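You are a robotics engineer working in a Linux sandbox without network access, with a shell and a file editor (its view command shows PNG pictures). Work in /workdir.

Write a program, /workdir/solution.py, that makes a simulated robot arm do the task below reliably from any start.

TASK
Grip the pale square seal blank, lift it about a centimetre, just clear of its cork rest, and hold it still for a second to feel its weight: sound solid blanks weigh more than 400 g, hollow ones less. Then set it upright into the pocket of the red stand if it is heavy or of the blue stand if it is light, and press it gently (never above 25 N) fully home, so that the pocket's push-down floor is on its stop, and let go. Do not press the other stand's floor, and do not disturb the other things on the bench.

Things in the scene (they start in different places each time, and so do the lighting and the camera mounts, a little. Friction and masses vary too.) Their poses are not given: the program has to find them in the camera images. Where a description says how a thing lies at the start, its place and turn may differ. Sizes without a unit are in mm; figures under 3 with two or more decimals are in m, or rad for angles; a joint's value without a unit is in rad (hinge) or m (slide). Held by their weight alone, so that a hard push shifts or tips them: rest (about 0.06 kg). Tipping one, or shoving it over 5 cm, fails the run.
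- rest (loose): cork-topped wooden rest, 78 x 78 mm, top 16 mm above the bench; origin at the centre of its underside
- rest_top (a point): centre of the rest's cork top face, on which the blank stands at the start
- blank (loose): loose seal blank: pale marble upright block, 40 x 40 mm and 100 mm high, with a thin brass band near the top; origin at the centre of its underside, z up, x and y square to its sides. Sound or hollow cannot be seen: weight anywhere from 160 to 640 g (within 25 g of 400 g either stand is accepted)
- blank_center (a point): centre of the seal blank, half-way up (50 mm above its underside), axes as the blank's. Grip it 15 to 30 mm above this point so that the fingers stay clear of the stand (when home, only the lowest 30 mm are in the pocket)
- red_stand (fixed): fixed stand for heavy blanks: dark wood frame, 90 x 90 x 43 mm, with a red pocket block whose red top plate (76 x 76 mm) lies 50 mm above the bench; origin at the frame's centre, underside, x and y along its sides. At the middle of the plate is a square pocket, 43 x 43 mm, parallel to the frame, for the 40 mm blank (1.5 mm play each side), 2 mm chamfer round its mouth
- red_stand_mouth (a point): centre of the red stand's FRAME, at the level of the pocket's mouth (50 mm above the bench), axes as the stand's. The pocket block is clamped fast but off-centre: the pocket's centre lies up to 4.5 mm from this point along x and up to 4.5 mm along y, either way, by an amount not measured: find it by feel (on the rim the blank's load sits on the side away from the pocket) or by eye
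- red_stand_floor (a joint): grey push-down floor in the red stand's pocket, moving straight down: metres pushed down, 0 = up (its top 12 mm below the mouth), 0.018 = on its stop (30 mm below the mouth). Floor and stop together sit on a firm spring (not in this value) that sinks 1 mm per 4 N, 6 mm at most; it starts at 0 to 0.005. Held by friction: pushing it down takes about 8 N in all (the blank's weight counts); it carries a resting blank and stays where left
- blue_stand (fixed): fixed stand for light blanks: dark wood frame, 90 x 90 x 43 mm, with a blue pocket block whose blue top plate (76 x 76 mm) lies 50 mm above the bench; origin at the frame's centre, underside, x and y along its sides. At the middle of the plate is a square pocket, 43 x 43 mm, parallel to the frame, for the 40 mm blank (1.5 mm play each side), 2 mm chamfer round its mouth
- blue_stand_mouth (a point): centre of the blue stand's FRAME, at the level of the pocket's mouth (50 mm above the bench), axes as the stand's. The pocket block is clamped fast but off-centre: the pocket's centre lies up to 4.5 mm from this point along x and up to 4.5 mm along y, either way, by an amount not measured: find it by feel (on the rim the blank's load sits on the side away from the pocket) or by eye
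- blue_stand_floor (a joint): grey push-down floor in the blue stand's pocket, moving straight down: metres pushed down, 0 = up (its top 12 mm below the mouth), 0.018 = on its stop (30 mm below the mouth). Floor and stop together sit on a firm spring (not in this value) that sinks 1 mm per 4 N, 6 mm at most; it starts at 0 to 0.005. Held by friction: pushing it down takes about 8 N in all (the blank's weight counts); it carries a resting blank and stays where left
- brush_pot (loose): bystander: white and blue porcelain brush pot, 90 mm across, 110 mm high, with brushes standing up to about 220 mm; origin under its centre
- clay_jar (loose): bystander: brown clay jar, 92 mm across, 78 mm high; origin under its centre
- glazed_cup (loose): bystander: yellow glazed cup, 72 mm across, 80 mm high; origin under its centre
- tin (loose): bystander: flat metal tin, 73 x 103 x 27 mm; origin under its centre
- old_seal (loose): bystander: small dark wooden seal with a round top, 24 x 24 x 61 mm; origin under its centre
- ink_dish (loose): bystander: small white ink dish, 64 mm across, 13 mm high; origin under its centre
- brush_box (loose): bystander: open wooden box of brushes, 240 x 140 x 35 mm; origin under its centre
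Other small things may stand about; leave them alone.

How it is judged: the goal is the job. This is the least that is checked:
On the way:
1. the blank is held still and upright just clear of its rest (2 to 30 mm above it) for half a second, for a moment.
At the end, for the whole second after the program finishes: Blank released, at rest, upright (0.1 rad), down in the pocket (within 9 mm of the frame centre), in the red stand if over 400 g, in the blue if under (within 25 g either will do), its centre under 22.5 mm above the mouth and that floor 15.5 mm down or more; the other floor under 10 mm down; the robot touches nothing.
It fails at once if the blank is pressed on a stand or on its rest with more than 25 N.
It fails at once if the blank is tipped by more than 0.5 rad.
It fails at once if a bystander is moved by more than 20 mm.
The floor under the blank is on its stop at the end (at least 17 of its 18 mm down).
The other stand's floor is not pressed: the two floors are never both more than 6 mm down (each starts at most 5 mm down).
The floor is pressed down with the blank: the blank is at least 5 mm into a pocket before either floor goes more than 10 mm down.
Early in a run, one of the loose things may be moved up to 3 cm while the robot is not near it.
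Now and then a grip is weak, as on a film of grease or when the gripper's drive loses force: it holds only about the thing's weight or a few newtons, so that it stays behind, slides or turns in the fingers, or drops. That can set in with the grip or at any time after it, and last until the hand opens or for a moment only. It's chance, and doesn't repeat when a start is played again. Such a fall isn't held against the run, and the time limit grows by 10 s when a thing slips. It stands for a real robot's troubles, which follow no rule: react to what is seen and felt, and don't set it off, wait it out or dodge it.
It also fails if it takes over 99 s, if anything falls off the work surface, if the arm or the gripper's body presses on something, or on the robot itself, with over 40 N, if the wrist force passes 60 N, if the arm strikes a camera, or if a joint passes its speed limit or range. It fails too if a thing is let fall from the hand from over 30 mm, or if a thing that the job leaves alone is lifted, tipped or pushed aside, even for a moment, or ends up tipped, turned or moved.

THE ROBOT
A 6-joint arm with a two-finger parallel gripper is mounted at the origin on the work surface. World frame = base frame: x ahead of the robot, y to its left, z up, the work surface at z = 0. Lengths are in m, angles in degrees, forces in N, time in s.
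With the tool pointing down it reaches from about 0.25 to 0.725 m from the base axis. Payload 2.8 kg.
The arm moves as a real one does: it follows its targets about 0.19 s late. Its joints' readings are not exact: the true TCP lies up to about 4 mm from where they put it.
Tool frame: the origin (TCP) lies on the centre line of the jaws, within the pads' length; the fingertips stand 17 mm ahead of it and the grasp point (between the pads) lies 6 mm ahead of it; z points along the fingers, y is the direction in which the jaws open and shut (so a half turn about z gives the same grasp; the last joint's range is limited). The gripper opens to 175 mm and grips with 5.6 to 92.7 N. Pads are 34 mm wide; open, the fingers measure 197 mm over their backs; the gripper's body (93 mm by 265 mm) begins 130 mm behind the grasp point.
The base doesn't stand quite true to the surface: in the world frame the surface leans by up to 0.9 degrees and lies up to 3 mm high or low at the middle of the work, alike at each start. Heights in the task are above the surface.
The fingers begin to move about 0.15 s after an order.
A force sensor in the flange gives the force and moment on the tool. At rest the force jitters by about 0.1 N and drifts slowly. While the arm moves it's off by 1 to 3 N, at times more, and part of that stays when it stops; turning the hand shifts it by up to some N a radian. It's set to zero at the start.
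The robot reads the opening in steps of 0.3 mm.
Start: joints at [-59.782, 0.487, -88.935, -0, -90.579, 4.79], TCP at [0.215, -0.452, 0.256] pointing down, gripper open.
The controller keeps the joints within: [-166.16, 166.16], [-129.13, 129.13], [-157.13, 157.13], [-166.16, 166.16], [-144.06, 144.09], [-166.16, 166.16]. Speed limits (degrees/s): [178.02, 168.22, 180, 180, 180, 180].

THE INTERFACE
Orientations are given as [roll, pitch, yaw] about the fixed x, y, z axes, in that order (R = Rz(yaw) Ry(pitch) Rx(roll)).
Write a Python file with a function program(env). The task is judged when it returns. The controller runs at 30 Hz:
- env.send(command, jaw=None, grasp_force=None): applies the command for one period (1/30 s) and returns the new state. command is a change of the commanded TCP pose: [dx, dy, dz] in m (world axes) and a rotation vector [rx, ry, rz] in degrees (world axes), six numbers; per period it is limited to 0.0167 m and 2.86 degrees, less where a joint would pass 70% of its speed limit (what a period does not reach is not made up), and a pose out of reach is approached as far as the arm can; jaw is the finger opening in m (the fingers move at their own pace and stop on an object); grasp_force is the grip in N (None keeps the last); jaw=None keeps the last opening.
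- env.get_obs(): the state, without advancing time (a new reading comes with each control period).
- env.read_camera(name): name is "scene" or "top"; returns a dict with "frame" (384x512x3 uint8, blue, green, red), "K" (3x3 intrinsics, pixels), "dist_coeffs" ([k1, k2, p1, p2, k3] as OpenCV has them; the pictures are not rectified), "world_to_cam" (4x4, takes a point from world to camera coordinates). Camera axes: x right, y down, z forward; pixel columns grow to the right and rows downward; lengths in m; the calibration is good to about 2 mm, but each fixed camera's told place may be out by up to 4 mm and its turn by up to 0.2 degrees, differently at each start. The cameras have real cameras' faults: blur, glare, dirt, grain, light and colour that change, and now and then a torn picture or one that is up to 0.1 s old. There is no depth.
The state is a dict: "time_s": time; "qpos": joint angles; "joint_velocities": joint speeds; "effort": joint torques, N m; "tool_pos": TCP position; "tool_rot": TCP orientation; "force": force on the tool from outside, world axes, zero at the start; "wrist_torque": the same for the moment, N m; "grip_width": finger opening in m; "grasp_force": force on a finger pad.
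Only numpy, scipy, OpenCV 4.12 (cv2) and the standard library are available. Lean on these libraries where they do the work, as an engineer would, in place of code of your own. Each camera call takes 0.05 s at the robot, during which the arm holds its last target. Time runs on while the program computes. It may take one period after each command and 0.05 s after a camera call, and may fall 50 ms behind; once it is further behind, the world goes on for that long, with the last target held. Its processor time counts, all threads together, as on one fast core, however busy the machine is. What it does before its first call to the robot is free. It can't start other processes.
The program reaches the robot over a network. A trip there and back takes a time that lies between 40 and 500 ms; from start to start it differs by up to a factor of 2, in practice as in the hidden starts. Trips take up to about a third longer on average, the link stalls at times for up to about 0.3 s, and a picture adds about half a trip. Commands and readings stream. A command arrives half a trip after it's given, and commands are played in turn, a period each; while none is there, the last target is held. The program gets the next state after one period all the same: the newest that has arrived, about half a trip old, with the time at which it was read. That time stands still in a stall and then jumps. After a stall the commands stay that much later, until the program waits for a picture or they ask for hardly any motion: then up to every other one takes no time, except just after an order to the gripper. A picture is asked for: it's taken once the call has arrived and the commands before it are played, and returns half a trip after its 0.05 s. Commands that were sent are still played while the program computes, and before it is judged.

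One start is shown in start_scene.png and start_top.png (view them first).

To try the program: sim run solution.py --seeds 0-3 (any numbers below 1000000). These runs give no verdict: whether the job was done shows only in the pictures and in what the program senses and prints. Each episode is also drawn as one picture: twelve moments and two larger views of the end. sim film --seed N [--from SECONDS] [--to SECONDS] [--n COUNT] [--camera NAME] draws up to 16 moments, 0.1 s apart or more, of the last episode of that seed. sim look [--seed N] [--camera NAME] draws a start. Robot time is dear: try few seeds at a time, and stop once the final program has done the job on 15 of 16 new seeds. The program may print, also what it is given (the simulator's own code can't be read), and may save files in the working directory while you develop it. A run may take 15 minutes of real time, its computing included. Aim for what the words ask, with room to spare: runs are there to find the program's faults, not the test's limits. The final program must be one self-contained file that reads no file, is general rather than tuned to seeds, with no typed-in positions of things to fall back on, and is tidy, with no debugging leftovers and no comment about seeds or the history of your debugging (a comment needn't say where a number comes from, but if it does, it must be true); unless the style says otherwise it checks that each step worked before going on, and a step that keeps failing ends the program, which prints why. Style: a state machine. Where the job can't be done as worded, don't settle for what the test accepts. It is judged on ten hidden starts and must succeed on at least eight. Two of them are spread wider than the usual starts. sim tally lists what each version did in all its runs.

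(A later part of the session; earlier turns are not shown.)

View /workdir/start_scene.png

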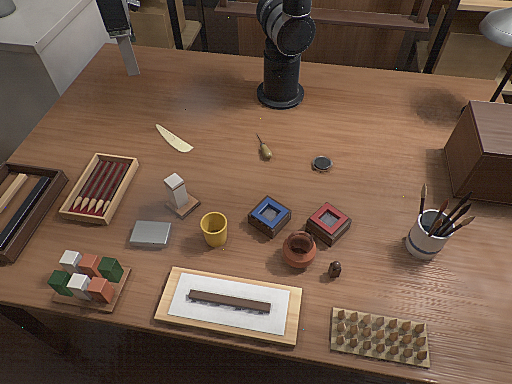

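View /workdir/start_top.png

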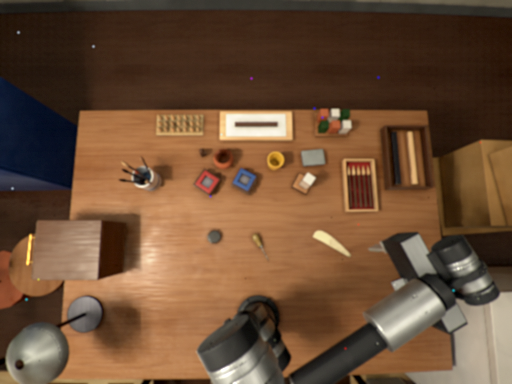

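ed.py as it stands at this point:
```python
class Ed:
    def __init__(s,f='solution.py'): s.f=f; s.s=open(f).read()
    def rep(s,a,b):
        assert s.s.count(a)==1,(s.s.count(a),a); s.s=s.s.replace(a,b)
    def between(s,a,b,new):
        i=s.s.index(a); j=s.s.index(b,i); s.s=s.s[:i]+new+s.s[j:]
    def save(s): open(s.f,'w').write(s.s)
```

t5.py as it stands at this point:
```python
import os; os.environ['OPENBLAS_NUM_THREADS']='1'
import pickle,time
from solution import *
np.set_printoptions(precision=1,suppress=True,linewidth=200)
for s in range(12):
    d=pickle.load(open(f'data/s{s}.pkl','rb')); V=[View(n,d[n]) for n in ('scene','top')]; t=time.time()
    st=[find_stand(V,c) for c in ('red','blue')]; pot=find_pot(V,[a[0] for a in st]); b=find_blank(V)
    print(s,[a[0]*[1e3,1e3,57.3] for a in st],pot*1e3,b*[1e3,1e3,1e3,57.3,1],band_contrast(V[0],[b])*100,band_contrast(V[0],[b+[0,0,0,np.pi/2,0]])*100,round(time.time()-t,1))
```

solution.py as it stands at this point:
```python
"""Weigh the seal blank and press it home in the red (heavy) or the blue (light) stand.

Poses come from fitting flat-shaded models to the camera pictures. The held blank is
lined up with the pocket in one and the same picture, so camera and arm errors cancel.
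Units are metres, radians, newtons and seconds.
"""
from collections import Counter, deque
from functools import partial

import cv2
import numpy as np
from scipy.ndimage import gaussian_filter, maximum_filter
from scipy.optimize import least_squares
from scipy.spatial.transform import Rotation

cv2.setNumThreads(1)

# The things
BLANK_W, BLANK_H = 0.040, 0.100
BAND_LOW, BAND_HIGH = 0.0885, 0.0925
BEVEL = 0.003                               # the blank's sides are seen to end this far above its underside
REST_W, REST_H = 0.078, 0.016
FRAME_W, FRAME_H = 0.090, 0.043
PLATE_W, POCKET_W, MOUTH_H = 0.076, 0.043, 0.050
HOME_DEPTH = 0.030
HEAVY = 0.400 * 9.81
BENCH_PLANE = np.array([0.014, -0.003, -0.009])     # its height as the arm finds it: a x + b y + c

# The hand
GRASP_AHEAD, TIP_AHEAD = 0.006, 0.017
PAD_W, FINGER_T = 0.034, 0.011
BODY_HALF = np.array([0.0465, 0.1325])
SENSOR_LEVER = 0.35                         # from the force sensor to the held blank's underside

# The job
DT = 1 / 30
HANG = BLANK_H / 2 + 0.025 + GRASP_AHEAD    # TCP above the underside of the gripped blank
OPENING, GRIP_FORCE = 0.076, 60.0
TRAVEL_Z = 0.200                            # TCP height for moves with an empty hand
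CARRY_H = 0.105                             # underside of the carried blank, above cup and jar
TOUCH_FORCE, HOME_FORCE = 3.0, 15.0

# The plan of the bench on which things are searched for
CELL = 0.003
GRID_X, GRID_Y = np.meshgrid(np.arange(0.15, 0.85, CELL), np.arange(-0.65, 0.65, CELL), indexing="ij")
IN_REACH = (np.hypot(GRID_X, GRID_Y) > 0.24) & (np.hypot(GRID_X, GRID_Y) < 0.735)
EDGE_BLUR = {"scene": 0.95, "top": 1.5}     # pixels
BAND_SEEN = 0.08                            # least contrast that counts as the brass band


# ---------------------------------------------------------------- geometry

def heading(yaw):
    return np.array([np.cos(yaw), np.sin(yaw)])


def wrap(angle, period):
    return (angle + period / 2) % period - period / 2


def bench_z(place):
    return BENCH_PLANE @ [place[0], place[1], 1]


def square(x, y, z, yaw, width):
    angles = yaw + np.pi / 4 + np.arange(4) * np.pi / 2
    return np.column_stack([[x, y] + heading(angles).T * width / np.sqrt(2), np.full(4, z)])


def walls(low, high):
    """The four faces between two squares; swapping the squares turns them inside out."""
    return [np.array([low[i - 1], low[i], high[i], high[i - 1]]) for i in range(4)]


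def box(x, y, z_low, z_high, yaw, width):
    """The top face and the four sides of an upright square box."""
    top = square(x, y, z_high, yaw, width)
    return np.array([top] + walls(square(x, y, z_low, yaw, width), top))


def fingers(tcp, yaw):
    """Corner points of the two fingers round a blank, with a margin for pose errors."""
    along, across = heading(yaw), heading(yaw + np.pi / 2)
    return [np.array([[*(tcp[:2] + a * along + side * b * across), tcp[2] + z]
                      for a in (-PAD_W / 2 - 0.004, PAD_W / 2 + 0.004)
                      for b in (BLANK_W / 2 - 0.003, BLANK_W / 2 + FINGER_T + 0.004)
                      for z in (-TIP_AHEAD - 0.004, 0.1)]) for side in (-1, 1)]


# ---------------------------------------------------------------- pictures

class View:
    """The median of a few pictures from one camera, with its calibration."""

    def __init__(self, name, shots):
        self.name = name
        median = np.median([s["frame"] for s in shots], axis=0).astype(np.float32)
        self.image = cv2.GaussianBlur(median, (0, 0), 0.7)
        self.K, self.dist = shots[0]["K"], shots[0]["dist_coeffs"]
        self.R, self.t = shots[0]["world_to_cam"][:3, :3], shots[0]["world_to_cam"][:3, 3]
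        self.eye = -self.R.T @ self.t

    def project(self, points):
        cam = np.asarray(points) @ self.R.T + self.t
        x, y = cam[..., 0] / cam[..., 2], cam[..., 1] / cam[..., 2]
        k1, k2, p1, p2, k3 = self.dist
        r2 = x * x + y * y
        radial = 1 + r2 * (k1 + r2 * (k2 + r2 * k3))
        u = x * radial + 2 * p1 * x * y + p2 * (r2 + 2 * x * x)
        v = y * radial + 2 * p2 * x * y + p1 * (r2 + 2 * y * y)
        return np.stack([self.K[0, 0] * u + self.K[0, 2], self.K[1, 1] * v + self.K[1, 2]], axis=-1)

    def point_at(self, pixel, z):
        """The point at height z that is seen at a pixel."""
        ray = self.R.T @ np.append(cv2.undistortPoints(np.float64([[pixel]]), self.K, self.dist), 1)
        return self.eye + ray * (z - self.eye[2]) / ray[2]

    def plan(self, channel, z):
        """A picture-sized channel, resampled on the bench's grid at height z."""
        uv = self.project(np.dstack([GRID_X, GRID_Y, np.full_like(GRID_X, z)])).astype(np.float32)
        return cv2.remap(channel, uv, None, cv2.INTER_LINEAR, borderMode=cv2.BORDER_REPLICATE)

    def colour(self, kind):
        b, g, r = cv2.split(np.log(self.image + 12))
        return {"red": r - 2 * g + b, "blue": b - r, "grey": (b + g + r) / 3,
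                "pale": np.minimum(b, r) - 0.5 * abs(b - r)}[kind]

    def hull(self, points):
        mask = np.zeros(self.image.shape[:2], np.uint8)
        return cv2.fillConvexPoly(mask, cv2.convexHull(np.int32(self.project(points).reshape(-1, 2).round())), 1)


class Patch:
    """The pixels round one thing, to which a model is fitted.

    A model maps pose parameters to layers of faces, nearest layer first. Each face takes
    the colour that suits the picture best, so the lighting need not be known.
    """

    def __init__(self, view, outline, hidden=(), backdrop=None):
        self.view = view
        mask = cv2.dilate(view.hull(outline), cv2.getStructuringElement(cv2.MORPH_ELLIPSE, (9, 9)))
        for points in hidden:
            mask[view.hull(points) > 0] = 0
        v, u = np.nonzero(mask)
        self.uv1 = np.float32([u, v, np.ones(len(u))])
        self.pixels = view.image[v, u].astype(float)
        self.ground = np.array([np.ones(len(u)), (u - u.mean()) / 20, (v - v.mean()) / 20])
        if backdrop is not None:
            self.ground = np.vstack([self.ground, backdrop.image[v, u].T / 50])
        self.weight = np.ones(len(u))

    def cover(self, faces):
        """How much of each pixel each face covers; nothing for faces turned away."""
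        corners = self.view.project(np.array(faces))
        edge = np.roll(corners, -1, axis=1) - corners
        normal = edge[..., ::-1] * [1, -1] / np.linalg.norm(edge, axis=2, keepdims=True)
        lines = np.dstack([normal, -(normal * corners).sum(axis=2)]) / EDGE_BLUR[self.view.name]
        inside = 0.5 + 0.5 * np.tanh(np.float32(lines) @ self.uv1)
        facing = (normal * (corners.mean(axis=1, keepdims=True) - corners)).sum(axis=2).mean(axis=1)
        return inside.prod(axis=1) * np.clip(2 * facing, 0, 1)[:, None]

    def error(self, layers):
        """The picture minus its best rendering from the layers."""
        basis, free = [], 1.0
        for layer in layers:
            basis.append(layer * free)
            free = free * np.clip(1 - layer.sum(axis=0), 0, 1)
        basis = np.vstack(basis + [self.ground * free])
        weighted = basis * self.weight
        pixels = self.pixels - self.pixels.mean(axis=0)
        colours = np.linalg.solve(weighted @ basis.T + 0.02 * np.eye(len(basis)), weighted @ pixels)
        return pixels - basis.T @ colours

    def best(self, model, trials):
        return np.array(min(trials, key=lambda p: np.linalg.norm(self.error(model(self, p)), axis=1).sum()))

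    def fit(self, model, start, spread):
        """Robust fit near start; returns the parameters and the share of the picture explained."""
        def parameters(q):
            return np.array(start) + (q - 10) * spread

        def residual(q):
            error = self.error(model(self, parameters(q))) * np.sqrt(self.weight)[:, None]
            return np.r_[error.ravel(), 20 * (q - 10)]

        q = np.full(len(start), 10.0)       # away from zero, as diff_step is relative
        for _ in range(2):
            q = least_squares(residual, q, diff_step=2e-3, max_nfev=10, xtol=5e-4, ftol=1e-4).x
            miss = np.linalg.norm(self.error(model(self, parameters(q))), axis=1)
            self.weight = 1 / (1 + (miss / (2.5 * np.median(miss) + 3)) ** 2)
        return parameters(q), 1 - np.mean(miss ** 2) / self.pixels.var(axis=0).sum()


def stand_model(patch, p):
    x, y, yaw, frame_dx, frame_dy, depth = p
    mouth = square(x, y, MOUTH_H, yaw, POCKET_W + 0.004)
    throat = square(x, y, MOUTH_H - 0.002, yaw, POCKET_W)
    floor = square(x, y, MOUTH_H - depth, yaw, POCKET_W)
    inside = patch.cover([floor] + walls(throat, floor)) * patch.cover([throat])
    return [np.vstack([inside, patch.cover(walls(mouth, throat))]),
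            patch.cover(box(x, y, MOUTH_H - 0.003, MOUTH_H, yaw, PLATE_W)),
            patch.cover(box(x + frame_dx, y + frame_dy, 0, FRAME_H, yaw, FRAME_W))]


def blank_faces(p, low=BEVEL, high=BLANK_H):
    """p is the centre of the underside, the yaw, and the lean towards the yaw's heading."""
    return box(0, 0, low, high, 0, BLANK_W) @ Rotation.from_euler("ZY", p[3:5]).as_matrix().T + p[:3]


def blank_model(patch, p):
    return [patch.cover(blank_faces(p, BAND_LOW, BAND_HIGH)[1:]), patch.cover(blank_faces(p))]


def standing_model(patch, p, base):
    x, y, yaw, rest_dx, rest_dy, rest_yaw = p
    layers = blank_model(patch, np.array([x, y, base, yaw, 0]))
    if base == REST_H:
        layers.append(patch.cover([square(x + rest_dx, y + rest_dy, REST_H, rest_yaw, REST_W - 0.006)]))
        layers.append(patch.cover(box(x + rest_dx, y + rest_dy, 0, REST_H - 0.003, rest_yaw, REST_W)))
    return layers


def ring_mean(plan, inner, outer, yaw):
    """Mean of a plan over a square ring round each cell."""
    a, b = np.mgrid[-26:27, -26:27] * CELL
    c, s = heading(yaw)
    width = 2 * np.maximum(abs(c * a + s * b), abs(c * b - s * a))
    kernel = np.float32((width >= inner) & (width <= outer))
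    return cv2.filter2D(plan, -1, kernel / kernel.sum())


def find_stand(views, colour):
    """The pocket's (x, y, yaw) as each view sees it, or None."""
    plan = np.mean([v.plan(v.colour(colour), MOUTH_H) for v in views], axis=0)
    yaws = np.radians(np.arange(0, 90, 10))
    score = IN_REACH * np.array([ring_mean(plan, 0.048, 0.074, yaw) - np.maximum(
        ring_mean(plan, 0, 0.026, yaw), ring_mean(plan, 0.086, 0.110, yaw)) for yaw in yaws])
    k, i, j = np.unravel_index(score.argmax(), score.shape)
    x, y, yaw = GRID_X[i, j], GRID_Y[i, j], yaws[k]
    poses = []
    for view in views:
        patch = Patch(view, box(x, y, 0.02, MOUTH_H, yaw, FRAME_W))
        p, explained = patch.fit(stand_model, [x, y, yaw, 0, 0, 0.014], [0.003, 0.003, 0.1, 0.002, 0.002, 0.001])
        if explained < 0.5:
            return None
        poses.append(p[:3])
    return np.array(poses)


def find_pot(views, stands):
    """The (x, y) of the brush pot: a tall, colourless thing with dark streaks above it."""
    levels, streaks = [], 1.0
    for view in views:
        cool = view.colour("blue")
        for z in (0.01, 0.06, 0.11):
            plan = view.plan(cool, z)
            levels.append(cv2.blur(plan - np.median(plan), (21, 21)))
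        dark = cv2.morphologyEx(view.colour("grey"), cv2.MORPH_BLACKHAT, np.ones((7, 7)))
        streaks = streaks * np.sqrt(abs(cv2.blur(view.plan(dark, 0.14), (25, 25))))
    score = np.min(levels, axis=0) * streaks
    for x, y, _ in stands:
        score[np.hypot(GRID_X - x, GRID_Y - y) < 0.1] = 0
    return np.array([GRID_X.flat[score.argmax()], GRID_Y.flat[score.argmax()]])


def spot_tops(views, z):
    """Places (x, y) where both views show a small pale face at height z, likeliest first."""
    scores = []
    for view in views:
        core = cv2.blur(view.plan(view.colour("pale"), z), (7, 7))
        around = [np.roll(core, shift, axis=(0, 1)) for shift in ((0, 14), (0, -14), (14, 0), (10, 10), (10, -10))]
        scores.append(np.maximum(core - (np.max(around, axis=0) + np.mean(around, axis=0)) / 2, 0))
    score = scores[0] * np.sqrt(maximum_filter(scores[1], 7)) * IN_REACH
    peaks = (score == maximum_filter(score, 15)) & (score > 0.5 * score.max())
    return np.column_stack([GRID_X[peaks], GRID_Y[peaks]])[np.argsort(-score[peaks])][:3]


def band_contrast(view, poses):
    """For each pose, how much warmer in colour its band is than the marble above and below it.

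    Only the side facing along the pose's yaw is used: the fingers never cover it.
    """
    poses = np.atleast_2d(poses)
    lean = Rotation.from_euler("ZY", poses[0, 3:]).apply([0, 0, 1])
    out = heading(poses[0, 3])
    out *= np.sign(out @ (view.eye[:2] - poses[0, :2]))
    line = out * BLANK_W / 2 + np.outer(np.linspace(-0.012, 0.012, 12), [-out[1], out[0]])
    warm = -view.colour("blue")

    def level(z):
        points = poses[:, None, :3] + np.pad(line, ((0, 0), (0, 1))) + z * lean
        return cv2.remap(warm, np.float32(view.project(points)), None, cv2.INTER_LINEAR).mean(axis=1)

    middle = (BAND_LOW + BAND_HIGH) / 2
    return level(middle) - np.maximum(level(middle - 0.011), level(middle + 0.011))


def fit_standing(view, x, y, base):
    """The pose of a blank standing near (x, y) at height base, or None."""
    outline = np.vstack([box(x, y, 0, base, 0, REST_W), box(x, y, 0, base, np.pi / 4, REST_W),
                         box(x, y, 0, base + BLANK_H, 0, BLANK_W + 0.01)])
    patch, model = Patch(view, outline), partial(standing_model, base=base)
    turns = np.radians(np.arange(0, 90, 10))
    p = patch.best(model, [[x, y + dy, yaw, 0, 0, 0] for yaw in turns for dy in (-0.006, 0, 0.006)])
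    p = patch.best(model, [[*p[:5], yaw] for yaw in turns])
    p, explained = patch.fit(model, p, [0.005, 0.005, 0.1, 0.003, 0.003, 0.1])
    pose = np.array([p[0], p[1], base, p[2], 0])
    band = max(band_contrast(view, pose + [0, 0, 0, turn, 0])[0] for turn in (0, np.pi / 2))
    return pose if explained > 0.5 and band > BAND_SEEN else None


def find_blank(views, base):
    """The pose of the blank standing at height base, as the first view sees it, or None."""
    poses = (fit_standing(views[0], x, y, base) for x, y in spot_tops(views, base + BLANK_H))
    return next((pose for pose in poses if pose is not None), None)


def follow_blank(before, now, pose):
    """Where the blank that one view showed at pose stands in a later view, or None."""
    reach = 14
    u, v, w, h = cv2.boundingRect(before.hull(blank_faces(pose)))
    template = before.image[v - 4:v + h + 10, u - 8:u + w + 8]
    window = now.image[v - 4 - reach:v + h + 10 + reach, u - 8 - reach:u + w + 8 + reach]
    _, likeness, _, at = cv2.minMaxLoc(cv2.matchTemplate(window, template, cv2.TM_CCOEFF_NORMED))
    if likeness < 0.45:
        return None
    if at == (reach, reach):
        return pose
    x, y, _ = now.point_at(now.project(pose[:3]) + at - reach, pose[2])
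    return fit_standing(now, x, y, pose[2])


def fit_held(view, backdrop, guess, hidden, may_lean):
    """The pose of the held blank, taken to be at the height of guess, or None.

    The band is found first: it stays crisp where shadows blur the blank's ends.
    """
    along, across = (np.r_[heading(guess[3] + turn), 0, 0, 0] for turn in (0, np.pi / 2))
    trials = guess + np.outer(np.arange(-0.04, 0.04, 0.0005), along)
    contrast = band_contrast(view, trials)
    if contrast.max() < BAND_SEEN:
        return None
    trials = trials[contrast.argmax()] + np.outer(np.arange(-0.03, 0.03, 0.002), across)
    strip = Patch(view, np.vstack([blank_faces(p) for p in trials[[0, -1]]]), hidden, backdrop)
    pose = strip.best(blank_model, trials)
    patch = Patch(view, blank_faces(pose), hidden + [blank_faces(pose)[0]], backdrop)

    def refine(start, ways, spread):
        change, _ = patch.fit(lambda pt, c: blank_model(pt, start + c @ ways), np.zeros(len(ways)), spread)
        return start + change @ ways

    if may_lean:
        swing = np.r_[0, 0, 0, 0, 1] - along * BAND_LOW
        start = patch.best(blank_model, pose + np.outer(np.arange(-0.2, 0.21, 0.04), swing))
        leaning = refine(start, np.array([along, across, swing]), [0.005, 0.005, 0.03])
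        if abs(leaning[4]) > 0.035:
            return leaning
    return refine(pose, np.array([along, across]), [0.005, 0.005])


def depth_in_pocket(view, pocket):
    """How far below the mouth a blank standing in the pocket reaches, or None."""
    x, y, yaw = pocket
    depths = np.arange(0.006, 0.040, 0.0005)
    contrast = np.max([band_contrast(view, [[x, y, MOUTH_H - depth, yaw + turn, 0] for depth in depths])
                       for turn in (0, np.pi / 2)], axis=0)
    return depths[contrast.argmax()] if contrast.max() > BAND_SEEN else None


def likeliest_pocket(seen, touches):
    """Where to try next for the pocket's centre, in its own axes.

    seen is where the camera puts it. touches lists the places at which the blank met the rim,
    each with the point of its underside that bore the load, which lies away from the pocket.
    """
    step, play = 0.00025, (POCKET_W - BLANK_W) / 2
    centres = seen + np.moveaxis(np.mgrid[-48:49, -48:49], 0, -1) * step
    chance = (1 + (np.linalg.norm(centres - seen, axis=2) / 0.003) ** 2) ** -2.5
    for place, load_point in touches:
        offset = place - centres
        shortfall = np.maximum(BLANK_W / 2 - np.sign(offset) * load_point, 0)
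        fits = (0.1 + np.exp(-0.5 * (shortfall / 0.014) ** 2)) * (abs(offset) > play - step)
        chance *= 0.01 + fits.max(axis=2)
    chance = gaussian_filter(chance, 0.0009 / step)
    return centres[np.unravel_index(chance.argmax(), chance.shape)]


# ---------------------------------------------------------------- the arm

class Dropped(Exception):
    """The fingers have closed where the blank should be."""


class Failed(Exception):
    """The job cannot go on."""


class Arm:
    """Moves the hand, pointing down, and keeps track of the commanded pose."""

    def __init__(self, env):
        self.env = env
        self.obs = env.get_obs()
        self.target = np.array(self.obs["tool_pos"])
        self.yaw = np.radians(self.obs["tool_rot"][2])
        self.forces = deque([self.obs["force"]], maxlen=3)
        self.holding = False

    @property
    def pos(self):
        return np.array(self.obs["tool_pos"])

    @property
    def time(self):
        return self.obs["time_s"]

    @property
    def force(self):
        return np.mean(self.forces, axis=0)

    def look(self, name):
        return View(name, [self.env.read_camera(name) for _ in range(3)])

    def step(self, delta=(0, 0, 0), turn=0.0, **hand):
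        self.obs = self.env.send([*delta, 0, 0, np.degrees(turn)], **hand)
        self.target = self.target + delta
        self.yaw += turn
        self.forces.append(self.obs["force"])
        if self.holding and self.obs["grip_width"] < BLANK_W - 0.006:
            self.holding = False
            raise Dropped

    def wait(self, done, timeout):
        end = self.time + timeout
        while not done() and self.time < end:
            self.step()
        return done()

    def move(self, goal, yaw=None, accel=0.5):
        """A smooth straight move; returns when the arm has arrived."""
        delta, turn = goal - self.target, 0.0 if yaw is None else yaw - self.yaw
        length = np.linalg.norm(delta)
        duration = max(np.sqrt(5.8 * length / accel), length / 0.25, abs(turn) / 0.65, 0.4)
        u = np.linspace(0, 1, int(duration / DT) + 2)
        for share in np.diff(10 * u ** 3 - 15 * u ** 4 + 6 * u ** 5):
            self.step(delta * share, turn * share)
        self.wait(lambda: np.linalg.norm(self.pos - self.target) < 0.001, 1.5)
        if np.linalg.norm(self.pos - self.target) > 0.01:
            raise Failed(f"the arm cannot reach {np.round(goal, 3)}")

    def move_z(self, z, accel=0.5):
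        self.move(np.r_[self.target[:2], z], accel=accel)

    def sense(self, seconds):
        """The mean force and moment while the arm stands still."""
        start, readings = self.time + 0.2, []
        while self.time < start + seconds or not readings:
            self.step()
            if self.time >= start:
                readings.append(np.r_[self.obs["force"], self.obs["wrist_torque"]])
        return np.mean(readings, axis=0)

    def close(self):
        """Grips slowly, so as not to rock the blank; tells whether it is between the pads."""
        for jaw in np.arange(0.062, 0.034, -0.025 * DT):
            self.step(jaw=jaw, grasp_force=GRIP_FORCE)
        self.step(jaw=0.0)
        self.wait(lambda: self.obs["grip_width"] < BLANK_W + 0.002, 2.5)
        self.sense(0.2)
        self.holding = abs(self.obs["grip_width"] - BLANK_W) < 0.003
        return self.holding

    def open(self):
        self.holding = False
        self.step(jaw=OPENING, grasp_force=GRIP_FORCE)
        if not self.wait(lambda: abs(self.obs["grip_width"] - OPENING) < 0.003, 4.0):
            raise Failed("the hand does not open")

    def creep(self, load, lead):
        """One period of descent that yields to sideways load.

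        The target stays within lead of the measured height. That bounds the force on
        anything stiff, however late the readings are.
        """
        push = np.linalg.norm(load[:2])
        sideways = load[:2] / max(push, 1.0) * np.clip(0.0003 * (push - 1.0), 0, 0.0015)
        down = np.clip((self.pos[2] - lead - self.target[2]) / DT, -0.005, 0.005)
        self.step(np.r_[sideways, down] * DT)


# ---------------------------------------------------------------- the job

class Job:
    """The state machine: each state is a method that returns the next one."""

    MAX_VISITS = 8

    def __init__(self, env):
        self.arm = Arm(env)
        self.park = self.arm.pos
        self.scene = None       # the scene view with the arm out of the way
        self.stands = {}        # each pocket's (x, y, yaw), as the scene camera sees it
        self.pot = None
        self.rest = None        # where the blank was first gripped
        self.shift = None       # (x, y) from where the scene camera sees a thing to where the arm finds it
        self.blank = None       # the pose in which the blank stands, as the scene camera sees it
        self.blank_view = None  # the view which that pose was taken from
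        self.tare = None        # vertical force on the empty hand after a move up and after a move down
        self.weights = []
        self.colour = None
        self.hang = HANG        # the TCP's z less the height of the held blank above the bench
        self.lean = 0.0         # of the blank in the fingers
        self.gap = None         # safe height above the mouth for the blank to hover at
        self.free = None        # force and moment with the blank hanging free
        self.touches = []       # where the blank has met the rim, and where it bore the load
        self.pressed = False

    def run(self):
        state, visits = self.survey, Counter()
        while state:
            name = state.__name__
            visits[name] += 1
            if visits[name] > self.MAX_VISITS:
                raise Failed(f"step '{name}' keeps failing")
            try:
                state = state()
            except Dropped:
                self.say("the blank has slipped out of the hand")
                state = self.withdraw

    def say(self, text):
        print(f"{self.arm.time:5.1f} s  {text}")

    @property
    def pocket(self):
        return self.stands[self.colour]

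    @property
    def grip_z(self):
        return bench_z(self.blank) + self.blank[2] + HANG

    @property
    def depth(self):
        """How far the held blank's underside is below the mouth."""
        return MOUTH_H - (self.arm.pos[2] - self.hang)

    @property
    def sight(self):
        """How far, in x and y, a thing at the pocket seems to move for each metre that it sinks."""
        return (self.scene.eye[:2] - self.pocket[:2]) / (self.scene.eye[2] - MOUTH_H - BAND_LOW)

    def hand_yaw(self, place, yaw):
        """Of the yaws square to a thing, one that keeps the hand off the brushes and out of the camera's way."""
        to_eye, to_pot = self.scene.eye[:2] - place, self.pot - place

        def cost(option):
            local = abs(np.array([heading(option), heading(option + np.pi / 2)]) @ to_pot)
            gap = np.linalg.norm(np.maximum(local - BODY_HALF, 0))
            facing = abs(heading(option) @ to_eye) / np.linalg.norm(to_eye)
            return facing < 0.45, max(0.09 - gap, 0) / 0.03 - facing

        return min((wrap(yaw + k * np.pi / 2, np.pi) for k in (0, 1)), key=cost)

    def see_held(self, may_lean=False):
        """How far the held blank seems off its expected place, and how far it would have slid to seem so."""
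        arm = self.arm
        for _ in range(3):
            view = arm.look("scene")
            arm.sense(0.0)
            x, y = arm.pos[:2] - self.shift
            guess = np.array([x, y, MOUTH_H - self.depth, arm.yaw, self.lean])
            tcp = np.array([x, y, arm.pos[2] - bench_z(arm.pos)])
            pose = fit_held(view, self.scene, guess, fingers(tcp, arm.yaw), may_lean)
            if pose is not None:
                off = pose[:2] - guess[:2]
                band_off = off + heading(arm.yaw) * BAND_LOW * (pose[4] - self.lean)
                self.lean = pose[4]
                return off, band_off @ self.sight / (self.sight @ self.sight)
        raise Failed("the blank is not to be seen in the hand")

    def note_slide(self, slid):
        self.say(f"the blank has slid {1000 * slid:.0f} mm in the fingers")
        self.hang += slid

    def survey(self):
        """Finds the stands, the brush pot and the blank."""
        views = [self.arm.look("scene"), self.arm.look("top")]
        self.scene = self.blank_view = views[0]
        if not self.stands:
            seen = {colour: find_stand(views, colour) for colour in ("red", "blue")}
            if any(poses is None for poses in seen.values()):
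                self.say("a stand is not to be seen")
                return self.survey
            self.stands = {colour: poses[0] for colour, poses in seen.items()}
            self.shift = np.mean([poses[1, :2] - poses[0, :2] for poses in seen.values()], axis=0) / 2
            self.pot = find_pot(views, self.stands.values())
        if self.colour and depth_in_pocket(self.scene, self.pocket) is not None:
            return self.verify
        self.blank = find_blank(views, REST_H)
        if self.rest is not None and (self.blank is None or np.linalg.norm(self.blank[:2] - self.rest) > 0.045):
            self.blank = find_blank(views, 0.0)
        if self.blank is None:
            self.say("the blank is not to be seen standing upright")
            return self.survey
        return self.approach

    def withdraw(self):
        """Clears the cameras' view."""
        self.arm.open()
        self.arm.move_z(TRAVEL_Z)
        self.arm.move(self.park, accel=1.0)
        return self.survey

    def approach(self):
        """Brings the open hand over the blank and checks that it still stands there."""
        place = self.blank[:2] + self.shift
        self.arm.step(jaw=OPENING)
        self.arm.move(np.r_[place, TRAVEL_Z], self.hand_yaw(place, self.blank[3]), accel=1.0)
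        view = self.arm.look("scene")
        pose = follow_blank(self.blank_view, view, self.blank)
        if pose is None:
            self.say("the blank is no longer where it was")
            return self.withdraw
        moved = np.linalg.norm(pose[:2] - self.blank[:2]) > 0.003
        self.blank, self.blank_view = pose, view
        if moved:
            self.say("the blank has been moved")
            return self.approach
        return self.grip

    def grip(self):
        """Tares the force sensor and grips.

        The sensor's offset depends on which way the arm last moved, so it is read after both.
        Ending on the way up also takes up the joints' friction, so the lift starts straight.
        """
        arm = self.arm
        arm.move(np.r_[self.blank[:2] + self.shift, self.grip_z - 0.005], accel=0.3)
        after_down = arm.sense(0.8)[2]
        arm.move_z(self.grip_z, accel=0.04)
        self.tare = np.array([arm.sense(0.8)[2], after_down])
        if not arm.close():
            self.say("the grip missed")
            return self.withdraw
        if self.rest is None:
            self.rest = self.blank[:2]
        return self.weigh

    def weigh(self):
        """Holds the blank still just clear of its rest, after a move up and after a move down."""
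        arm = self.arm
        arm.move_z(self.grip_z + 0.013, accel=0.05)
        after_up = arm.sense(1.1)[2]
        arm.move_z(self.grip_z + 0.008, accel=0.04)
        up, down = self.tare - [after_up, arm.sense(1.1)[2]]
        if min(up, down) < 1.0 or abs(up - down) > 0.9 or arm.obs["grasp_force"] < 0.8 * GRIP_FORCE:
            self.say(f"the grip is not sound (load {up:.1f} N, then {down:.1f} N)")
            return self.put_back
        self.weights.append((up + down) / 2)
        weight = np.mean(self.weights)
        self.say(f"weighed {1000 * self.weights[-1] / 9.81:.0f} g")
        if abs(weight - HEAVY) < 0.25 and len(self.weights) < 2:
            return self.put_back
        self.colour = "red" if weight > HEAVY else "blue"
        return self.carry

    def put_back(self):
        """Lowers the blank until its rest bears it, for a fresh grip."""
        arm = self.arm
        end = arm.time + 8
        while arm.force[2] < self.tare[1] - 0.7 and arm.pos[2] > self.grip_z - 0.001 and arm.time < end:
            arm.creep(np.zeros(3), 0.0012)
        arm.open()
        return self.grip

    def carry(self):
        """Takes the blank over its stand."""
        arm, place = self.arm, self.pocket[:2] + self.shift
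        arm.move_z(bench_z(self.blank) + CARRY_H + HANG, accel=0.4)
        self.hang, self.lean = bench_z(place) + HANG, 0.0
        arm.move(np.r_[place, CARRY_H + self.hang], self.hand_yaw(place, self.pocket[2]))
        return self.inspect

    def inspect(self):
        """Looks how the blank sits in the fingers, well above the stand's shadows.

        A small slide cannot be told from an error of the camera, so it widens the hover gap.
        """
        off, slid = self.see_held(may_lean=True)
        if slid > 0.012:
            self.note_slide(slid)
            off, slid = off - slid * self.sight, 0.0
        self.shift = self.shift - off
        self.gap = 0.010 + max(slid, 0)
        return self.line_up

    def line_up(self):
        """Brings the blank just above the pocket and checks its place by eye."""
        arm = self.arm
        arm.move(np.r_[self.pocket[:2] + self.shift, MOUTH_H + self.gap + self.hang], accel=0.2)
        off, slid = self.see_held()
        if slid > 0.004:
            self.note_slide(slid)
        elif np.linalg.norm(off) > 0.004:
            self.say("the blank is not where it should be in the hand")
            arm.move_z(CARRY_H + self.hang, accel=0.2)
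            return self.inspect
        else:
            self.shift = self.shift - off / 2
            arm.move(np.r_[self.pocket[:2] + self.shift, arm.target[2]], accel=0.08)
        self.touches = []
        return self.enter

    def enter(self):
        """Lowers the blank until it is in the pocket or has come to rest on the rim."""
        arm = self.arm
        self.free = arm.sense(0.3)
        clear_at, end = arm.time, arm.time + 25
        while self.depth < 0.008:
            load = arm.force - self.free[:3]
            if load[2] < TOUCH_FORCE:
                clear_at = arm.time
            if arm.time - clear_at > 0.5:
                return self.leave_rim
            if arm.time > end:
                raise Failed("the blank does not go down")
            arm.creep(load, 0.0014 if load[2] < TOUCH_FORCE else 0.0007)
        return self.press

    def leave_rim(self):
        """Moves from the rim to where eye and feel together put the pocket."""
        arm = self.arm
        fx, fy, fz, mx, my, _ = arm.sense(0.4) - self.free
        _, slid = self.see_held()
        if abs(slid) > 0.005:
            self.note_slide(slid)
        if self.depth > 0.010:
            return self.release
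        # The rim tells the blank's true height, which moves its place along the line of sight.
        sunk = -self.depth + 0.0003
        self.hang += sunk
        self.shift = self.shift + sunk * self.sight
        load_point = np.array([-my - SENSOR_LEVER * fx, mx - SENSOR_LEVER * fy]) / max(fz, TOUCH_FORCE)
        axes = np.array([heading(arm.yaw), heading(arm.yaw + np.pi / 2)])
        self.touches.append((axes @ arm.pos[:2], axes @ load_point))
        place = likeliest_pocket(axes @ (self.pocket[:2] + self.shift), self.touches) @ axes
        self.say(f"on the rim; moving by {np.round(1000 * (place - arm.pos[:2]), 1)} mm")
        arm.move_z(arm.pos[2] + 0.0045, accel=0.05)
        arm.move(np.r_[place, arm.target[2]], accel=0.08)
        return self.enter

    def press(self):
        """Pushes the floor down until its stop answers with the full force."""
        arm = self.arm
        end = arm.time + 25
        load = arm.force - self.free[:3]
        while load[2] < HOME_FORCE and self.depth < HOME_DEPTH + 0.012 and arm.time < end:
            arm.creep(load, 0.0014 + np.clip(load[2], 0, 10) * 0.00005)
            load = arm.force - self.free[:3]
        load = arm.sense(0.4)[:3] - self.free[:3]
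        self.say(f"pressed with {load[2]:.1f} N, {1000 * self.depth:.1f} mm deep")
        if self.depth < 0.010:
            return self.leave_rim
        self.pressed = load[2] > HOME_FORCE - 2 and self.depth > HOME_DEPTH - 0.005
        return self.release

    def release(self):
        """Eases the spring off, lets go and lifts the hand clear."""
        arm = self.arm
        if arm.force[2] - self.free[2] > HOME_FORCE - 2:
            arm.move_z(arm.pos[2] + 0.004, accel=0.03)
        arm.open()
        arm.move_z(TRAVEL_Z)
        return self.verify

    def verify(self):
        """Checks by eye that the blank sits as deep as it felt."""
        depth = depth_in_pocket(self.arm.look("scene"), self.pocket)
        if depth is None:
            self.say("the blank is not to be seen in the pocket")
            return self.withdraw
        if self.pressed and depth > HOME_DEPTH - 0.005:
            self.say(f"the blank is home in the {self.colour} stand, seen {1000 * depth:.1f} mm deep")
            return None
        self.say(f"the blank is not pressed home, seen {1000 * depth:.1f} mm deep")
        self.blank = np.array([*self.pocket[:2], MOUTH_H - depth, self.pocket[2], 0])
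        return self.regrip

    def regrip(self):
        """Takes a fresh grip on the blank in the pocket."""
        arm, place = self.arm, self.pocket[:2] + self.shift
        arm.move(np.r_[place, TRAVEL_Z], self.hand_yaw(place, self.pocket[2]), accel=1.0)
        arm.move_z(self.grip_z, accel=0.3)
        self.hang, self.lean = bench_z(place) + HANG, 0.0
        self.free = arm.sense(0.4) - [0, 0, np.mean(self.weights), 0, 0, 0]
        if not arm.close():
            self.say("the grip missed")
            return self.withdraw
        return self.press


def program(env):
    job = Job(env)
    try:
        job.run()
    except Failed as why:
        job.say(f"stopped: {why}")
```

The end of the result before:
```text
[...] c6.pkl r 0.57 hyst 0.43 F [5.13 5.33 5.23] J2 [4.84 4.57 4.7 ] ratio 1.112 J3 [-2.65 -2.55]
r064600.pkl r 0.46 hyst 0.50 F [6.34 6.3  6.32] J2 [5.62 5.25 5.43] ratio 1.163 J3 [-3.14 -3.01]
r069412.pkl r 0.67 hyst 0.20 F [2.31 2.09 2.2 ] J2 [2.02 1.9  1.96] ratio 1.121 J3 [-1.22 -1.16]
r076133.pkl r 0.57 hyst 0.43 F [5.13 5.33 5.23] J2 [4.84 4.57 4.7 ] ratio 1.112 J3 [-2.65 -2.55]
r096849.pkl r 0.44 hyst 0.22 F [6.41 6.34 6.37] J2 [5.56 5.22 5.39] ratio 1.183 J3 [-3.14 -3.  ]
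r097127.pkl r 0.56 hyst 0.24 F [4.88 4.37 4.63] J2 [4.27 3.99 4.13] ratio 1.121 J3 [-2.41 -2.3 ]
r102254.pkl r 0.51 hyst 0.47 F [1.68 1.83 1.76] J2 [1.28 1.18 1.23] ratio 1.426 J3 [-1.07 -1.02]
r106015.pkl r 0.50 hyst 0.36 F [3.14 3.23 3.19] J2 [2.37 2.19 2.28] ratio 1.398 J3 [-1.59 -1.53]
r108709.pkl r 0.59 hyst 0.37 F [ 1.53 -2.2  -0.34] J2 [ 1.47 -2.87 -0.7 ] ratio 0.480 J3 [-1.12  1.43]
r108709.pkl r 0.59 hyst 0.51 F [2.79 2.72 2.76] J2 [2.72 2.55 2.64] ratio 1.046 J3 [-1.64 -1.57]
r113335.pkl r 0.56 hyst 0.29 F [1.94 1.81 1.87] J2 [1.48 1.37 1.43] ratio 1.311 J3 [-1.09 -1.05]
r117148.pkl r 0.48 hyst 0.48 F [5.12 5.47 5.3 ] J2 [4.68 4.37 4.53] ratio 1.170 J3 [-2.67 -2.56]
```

```bash
cd /workdir; sh go.sh 20-27 | grep -v drawn
```

```text
seed 20: ran (62.36 s, 1.33 s of it while the program computed)
  peaks : {'wrist_N': 13.84, 'joint_speed': 0.38}
  printed:
     20.2 s  weighed 239 g
          held [ 6.3 -7.2  0. ]
          held [-0.5  0.6  0. ]
     54.9 s  pressed with 15.5 N, 34.2 mm deep
     59.7 s  the blank is home in the blue stand, seen 30.5 mm deep
    ID 073752 rest [0.459 0.086] pocket [0.488 0.32  1.291] shift [-8.8  6.6] minpad 60 maxload 16.1
seed 21: ran (18.08 s, 2.21 s of it while the program computed)
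  peaks : {'wrist_N': 0.03, 'joint_speed': 0.0}
  printed:
      0.0 s  the blank is not to be seen standing upright
      0.0 s  the blank is not to be seen standing upright
      0.0 s  the blank is not to be seen standing upright
      0.0 s  the blank is not to be seen standing upright
      0.0 s  the blank is not to be seen standing upright
      0.0 s  the blank is not to be seen standing upright
      0.0 s  the blank is not to be seen standing upright
      0.0 s  the blank is not to be seen standing upright
      0.0 s  stopped: step 'survey' keeps failing
    ID 054298 rest 0 pocket 0 shift [0.9 1.9] minpad 99 maxload False
seed 22: ran (61.51 s, 2.16 s of it while the program computed)
  peaks : {'wrist_N': 13.87, 'joint_speed': 0.2}
  printed:
     20.0 s  weighed 433 g
          held [ 4.8 -0.3  0. ]
          held [-0.4 -0.4  0. ]
          held [-0.8 -0.   0. ]
     36.8 s  on the rim; moving by [1.5 1. ] mm
     54.5 s  pressed with 17.2 N, 34.4 mm deep
     59.1 s  the blank is home in the red stand, seen 32.5 mm deep
    ID 123755 rest [ 0.467 -0.237] pocket [ 0.431 -0.065  0.41 ] shift [-6.  -2.6] minpad 60 maxload 17.8
seed 23: ran (54.24 s, 1.27 s of it while the program computed)
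  peaks : {'wrist_N': 11.85, 'joint_speed': 0.3}
  printed:
     19.3 s  weighed 567 g
          held [ 7.  -3.9  0. ]
          held [-0.3  0.2  0. ]
     47.3 s  pressed with 17.3 N, 34.7 mm deep
     52.0 s  the blank is home in the red stand, seen 30.5 mm deep
    ID 122157 rest [0.633 0.031] pocket [0.445 0.309 1.207] shift [-8.   0.9] minpad 59 maxload 17.8
seed 24: ran (53.76 s, 1.02 s of it while the program computed)
  peaks : {'wrist_N': 13.85, 'joint_speed': 0.31}
  printed:
     19.2 s  weighed 368 g
          held [1.1 2.8 0. ]
          held [-0.6 -0.4  0. ]
     46.5 s  pressed with 16.4 N, 33.8 mm deep
     51.2 s  the blank is home in the blue stand, seen 29.5 mm deep
    ID 107899 rest [ 0.533 -0.061] pocket [ 0.501 -0.26   1.455] shift [-5.3 -1. ] minpad 59 maxload 17.1
seed 25: ran (52.79 s, 1.44 s of it while the program computed)
  peaks : {'wrist_N': 13.32, 'joint_speed': 0.25}
  printed:
     18.5 s  weighed 430 g
          held [ 4.9 -3.3  0. ]
          held [-0.4 -0.   0. ]
     45.9 s  pressed with 16.9 N, 34.7 mm deep
     50.5 s  the blank is home in the red stand, seen 32.0 mm deep
    ID 132729 rest [ 0.41  -0.312] pocket [0.501 0.14  0.348] shift [-8.7  4.3] minpad 60 maxload 17.5
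seed 26: ran (49.54 s, 1.23 s of it while the program computed)
  peaks : {'wrist_N': 11.64, 'joint_speed': 0.33}
  printed:
     18.7 s  weighed 645 g
          held [2.4 3.8 0. ]
          held [-0.6  0.2  0. ]
     42.8 s  pressed with 17.4 N, 34.2 mm deep
     47.4 s  the blank is home in the red stand, seen 33.0 mm deep
    ID 109218 rest [0.622 0.118] pocket [ 0.491 -0.191  1.176] shift [-7.5 -6.8] minpad 60 maxload 17.8
seed 27: ran (50.07 s, 1.43 s of it while the program computed)
  peaks : {'wrist_N': 14.15, 'joint_speed': 0.48}
  printed:
     18.7 s  weighed 329 g
          held [ 4.6 -0.9  0. ]
          held [-0.7 -0.5  0. ]
     43.4 s  pressed with 16.8 N, 34.4 mm deep
     48.0 s  the blank is home in the blue stand, seen 31.5 mm deep
    ID 122941 rest [ 0.654 -0.035] pocket [ 0.456 -0.215  1.187] shift [-7.  -1.3] minpad 60 maxload 17.3
8 run
```

```bash
cd /workdir; cat > t14.py <<'E'
import pickle,sys,solution
from solution import *
L,S,F,I=pickle.load(open('data/r054298.pkl','rb')); V=[View('scene',[s[3] for s in S[:3]]),View('top',[s[3] for s in S[3:6]])]
of=Patch.fit
def f(s,*a):
    r=of(s,*a); print('  fit',np.round(r[0],3),r[1]); return r
Patch.fit=f
ob=solution.band_contrast
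solution.band_contrast=lambda *a:(print('  band',ob(*a)),ob(*a))[1]
print(spot_tops(V,.116)); find_blank(V,REST_H)
cv2.imwrite('pics/z.png',cv2.resize(np.hstack([S[0][3]['frame'],S[3][3]['frame']]),None,fx=1.8,fy=1.8,interpolation=cv2.INTER_CUBIC))
E
python3 t14.py
```

View /workdir/pics/z.png

```text
[[ 0.516 -0.131]]
  fit [ 0.521 -0.132  0.953 -0.002  0.004  1.075] 0.9398516298287927
  band [0.03887949]
  band [0.06470577]
```

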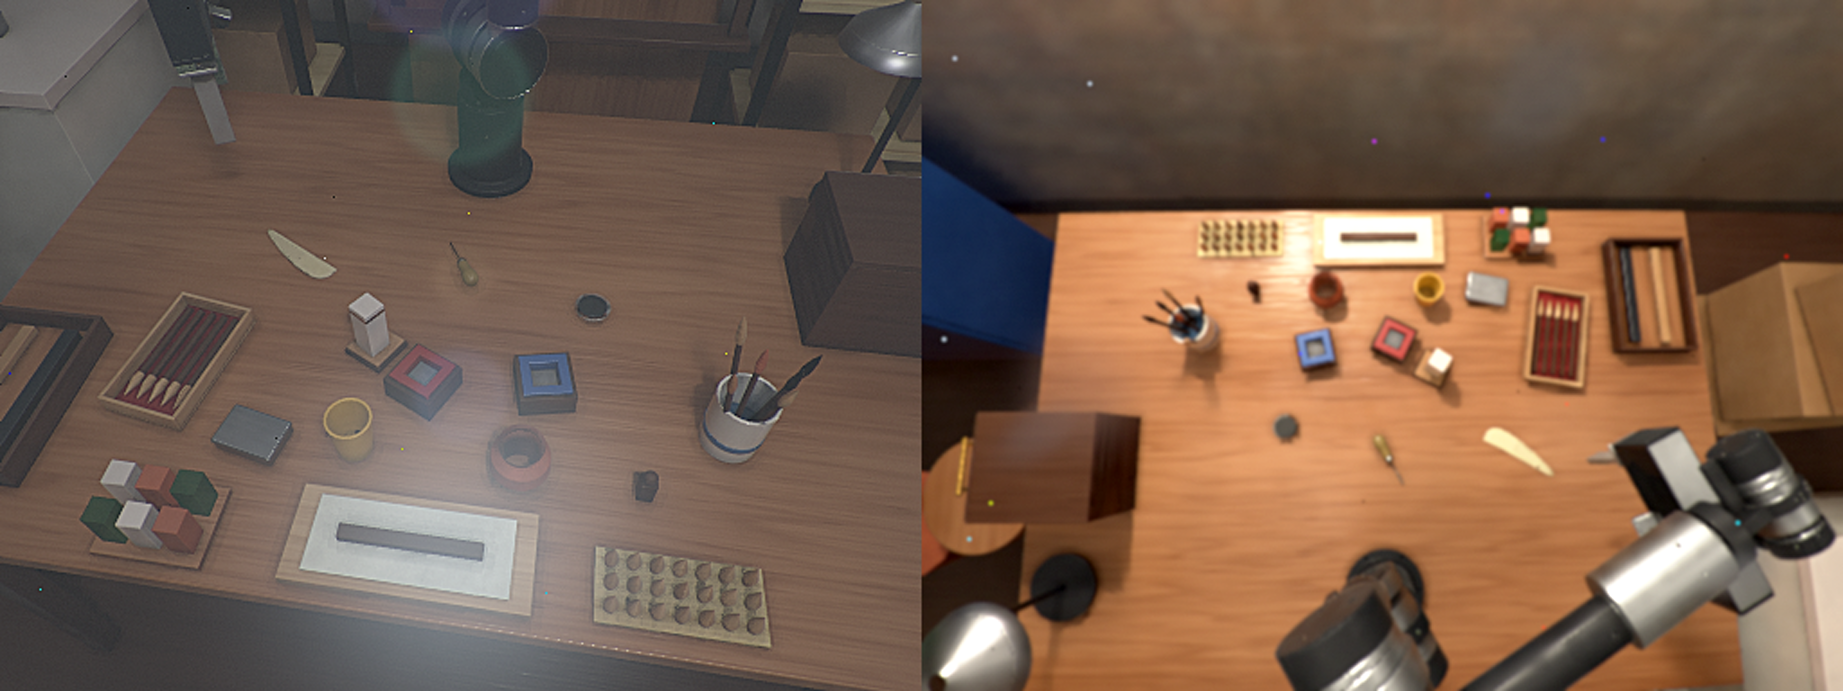

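```bash
cd /workdir; cat > t15.py <<'E'
import os; os.environ['OPENBLAS_NUM_THREADS']='1'
import pickle,glob,solution
from solution import *
np.set_printoptions(precision=2,suppress=True,linewidth=220)
def chan(v,k,h):
    im=v.image
    if h:
        veil=cv2.blur(cv2.erode(im.min(2),np.ones((81,81))),(41,41)); im=np.maximum(im-h*veil[...,None],0)
    b,g,r=cv2.split(np.log(im+12)); return b-k*r
VAR=[(1,0),(.6,0),(1,.8),(.6,.8),(.3,.8)]
R=[]
def ev(v,pose,name):
    al=np.r_[heading(pose[3]),0,0,0]; s=np.arange(-.04,.04,.0005); al*=np.sign(al[:2]@(v.eye[:2]-pose[:2])); out=[]
    for k,h in VAR:
        c=chan(v,k,h); v.colour=lambda kind:c
        y=band_contrast(v,pose+np.outer(s,al)); m=abs(s)<.005
        out+=[y[m].max(),y[abs(s)>.007].max(),s[m][y[m].argmax()]*1e3]
    R.append(out); 
    if out[0]<.2: print(name,np.array(out))
for f in sorted(glob.glob('data/r*.pkl')):
    L,S,F,I=pickle.load(open(f,'rb'))
    for n,a,(pose,ex) in F[:3]:
        if len(a)==3 and isinstance(a[2],bool): ev(View('scene',[s[3] for s in S[n-3:n]]),pose,f)
L,S,F,I=pickle.load(open('data/c6.pkl','rb'))
for k in (0,1,2,3,4,6): n,a,(pose,ex)=F[k]; ev(View('scene',[s[3] for s in S[n-3:n]]),pose,'c6')
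R=np.array(R).reshape(-1,len(VAR),3); print(len(R),'min',R[...,0].min(0),'maxfalse',R[...,1].max(0),'min margin',(R[...,0]-R[...,1]).min(0),'pos',R[...,2].mean(0),R[...,2].std(0))
L,S,F,I=pickle.load(open('data/r054298.pkl','rb')); R=[]
for y in (.953,.953+1.57): ev(View('scene',[s[3] for s in S[:3]]),np.array([.521,-.132,.016,y,0]),'21')
E
python3 t15.py
```

```text
c6 [0.17 0.01 1.5  0.19 0.01 1.5  0.25 0.01 1.5  0.28 0.01 1.5  0.3  0.01 1.5 ]
c6 [0.15 0.01 1.5  0.17 0.   1.5  0.24 0.01 1.5  0.27 0.01 1.5  0.29 0.01 1.5 ]
34 min [0.15 0.17 0.24 0.27 0.29] maxfalse [0.04 0.04 0.04 0.04 0.06] min margin [0.14 0.17 0.23 0.26 0.28] pos [0.04 0.19 0.06 0.19 0.28] [0.72 0.64 0.73 0.64 0.61]
21 [0.04 0.01 1.   0.18 0.01 0.5  0.11 0.02 0.5  0.35 0.02 0.5  0.54 0.02 0.5 ]
21 [0.07 0.01 0.5  0.12 0.   0.5  0.17 0.   0.5  0.27 0.02 0.5  0.34 0.03 0.5 ]
```

```bash
cd /workdir; python3 - <<'E'
from ed import Ed
e=Ed()
e.rep("import partial","import cached_property, partial")
e.rep('''    def hull(self, points):''','''    @cached_property
    def brass(self):
        """High where the picture is poor in blue, with the veil of any glare taken off."""
        veil = cv2.blur(cv2.erode(self.image.min(axis=2), np.ones((81, 81))), (41, 41))
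        b, _, r = cv2.split(np.log(np.maximum(self.image - 0.8 * veil[..., None], 0) + 12))
        return 0.5 * r - b

    def hull(self, points):''')
e.rep('''    warm = -view.colour("blue")\n''','')
e.rep("cv2.remap(warm,","cv2.remap(view.brass,")
e.rep("how much warmer in colour its band is than the marble above and below it.","how well its band stands out from the marble above and below it.")
e.rep("BAND_SEEN = 0.08 ","BAND_SEEN = 0.12 ")
e.rep("return pose if explained > 0.5 and band > BAND_SEEN else None","return pose if explained + band > 0.85 else None")
e.between("    if contrast.max() < BAND_SEEN:\n        return None\n    trials","    strip =",'''    starts = trials[[contrast.argmax()]] if contrast.max() > BAND_SEEN else trials[abs(shifts) < 0.012][::6]
    trials = np.vstack([start + np.outer(np.arange(-0.024, 0.025, 0.002), across) for start in starts])
''')
e.rep("    trials = guess + np.outer(np.arange(-0.04, 0.04, 0.0005), along)\n","    shifts = np.arange(-0.04, 0.04, 0.0005)\n    trials = guess + np.outer(shifts, along)\n")
e.rep("for p in trials[[0, -1]]]","for p in trials]")
e.between("    def refine(start","def depth_in_pocket",'''    def refine(start, ways, spread):
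        change, explained = patch.fit(lambda pt, c: blank_model(pt, start + c @ ways), np.zeros(len(ways)), spread)
        return start + change @ ways if explained > 0.5 else None

    if may_lean:
        swing = np.r_[0, 0, 0, 0, 1] - along * BAND_LOW
        start = patch.best(blank_model, pose + np.outer(np.arange(-0.2, 0.21, 0.04), swing))
        leaning = refine(start, np.array([along, across, swing]), [0.005, 0.005, 0.03])
        if leaning is not None and abs(leaning[4]) > 0.035:
            return leaning
    return refine(pose, np.array([along, across]), [0.005, 0.005])


''')
e.rep("The band is found first: it","The band is looked for first: it")
e.rep('''        if slid > 0.012:
            self.note_slide(slid)
            off, slid = off - slid * self.sight, 0.0
        self.shift = self.shift - off
        self.gap = 0.010 + max(slid, 0)
''','''        if slid > 0.015:
            sure = slid - 0.004
            self.note_slide(sure)
            off, slid = off - sure * self.sight, slid - sure
        self.shift = self.shift - off
        self.gap = max(0.010, 0.006 + slid)
''')
e.rep("abs(weight - HEAVY) < 0.25","abs(weight - HEAVY) < 0.3")
e.rep('''        return View(name, [self.env.read_camera(name) for _ in range(3)])
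''','''        view = View(name, [self.env.read_camera(name) for _ in range(3)])
        self.step()
        return view
''')
e.save()
h=Ed('harness.txt')
h.rep('''            o=env.send(c,**k); t=tag();''','''            t=tag(); c=np.array(c,float); N[t]=N.get(t,0)+1
            if MODE=='droplift' and t=='carry' and N[t]==16: env.send([0]*6,jaw=.047); N['re']=12
            if MODE=='dropcarry' and t=='carry' and N[t]==105: env.send([0]*6,jaw=.047); N['re']=12
            if MODE=='dropenter' and t=='enter' and N[t]==150: env.send([0]*6,jaw=.047); N['re']=12
            if N.get('re'):
                N['re']-=1
                if not N['re'] and J[0].arm.holding: k['jaw']=0.
            if MODE=='weakpress' and t=='enter' and N[t]==1: k['grasp_force']=5.6
            if MODE in('low','low2') and t in('grip','carry') and N[t]<=10: c[2]+=(.0018 if MODE=='low' else .0009)*(1 if t=='grip' else -1); J[0].arm.env.dz+=(.0018 if MODE=='low' else .0009)*(1 if t=='grip' else -1)
            if MODE=='lean' and t in('grip','carry') and 20<N[t]<=40: c[3:5]+=heading(J[0].arm.yaw+np.pi/2)*.3*(1 if t=='grip' else -1)
            o=dict(env.send(list(c),**k)); o['tool_pos']=o['tool_pos']-[0,0,s.dz];''')
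h.rep("    class W:\n","    N={}\n    class W:\n        dz=0\n")
h.save()
E
cat > go.sh <<'E'
(cat solution.py; echo "MODE='$2'"; cat harness.txt) > dev.py; echo "== mode $2" | tee -a runs.log; sim run dev.py --seeds $1 | sed 's/(forces smoothed.*limit)//' | grep -v printed: | tee -a runs.log
E
python3 t5.py | cut -c70- ; sh go.sh 21 low; sh go.sh 23 weakpress; sh go.sh 24 lean; sh go.sh 25 dropcarry; sh go.sh 27 droplift
```

```text
== mode low
seed 21: ran (53.29 s, 1.18 s of it while the program computed)
  peaks : {'wrist_N': 14.37, 'joint_speed': 0.39}
     19.4 s  weighed 159 g
          held [17.4 -2.1  0. ]
     24.4 s  the blank has slid 18 mm in the fingers
          held [-0.1  0.2  0. ]
     46.2 s  pressed with 15.6 N, 34.0 mm deep
     51.8 s  the blank is home in the blue stand, seen 29.0 mm deep
    ID 054298 rest [ 0.521 -0.132] pocket [0.568 0.16  0.216] shift [-2.2  3.4] minpad 59 maxload 16.0
seed 21 drawn, picture: /workdir/pics/film_42_21.png
1 run
== mode weakpress
seed 23: ran (53.14 s, 1.02 s of it while the program computed)
  peaks : {'wrist_N': 11.14, 'joint_speed': 0.3}
     19.3 s  weighed 565 g
          held [ 7.  -3.9  0. ]
          held [-0.2  0.2  0. ]
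     46.1 s  pressed with 16.4 N, 34.7 mm deep
     51.7 s  the blank is home in the red stand, seen 31.0 mm deep
    ID 122157 rest [0.633 0.031] pocket [0.445 0.309 1.207] shift [-8.   0.9] minpad 4 maxload 17.0
seed 23 drawn, picture: /workdir/pics/film_43_23.png
1 run
== mode lean
seed 24: ran (69.69 s, 0.73 s of it while the program computed)
  peaks : {'wrist_N': 13.27, 'joint_speed': 0.32}
     18.8 s  weighed 370 g
     35.0 s  weighed 338 g
          held [ 9.4  1.2 -6. ]
          held [-0.5 -0.5  0. ]
     62.3 s  pressed with 16.3 N, 33.1 mm deep
     68.2 s  the blank is home in the blue stand, seen 31.0 mm deep
    ID 107899 rest [ 0.533 -0.061] pocket [ 0.501 -0.26   1.455] shift [-13.6   0.7] minpad 59 maxload 16.9
seed 24 drawn, picture: /workdir/pics/film_44_24.png
1 run
== mode dropcarry
seed 25: ran (65.54 s, 7.74 s of it while the program computed)
  peaks : {'wrist_N': 7.2, 'joint_speed': 0.37}
     18.5 s  weighed 427 g
     33.9 s  weighed 412 g
     39.5 s  the blank has slipped out of the hand
     46.1 s  the blank is not to be seen standing upright
     49.0 s  the blank is not to be seen standing upright
     52.0 s  the blank is not to be seen standing upright
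     54.9 s  the blank is not to be seen standing upright
     57.7 s  the blank is not to be seen standing upright
     60.4 s  the blank is not to be seen standing upright
     63.2 s  the blank is not to be seen standing upright
     63.2 s  stopped: step 'survey' keeps failing
    ID 132729 rest [ 0.41  -0.312] pocket [0.501 0.14  0.348] shift [-3.9  0.9] minpad 0 maxload False
seed 25 drawn, picture: /workdir/pics/film_45_25.png
1 run
== mode droplift
seed 27: ran (99.48 s, 1.53 s of it while the program computed)
  peaks : {'wrist_N': 13.98, 'joint_speed': 0.47}
     18.7 s  weighed 327 g
     20.1 s  the blank has slipped out of the hand
     42.2 s  the grip is not sound (load 3.1 N, then 3.6 N)
     57.0 s  the grip is not sound (load 2.4 N, then -2.3 N)
     68.5 s  weighed 358 g
          held [ 4.9 -1.1  0. ]
          held [-0.9 -0.7  0. ]
     92.5 s  pressed with 17.1 N, 34.6 mm deep
     98.0 s  the blank is home in the blue stand, seen 32.0 mm deep
    ID 122941 rest [ 0.654 -0.035] pocket [ 0.456 -0.215  1.187] shift [-7.1 -0.9] minpad 0 maxload 17.7
seed 27 drawn, picture: /workdir/pics/film_46_27.png
1 run
Traceback (most recent call last):
  File "/workdir/t5.py", line 7, in <module>
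    st=[find_stand(V,c) for c in ('red','blue')]; pot=find_pot(V,[a[0] for a in st]); b=find_blank(V)
                                                                                        ~~~~~~~~~~^^^
TypeError: find_blank() missing 1 required positional argument: 'base'
```

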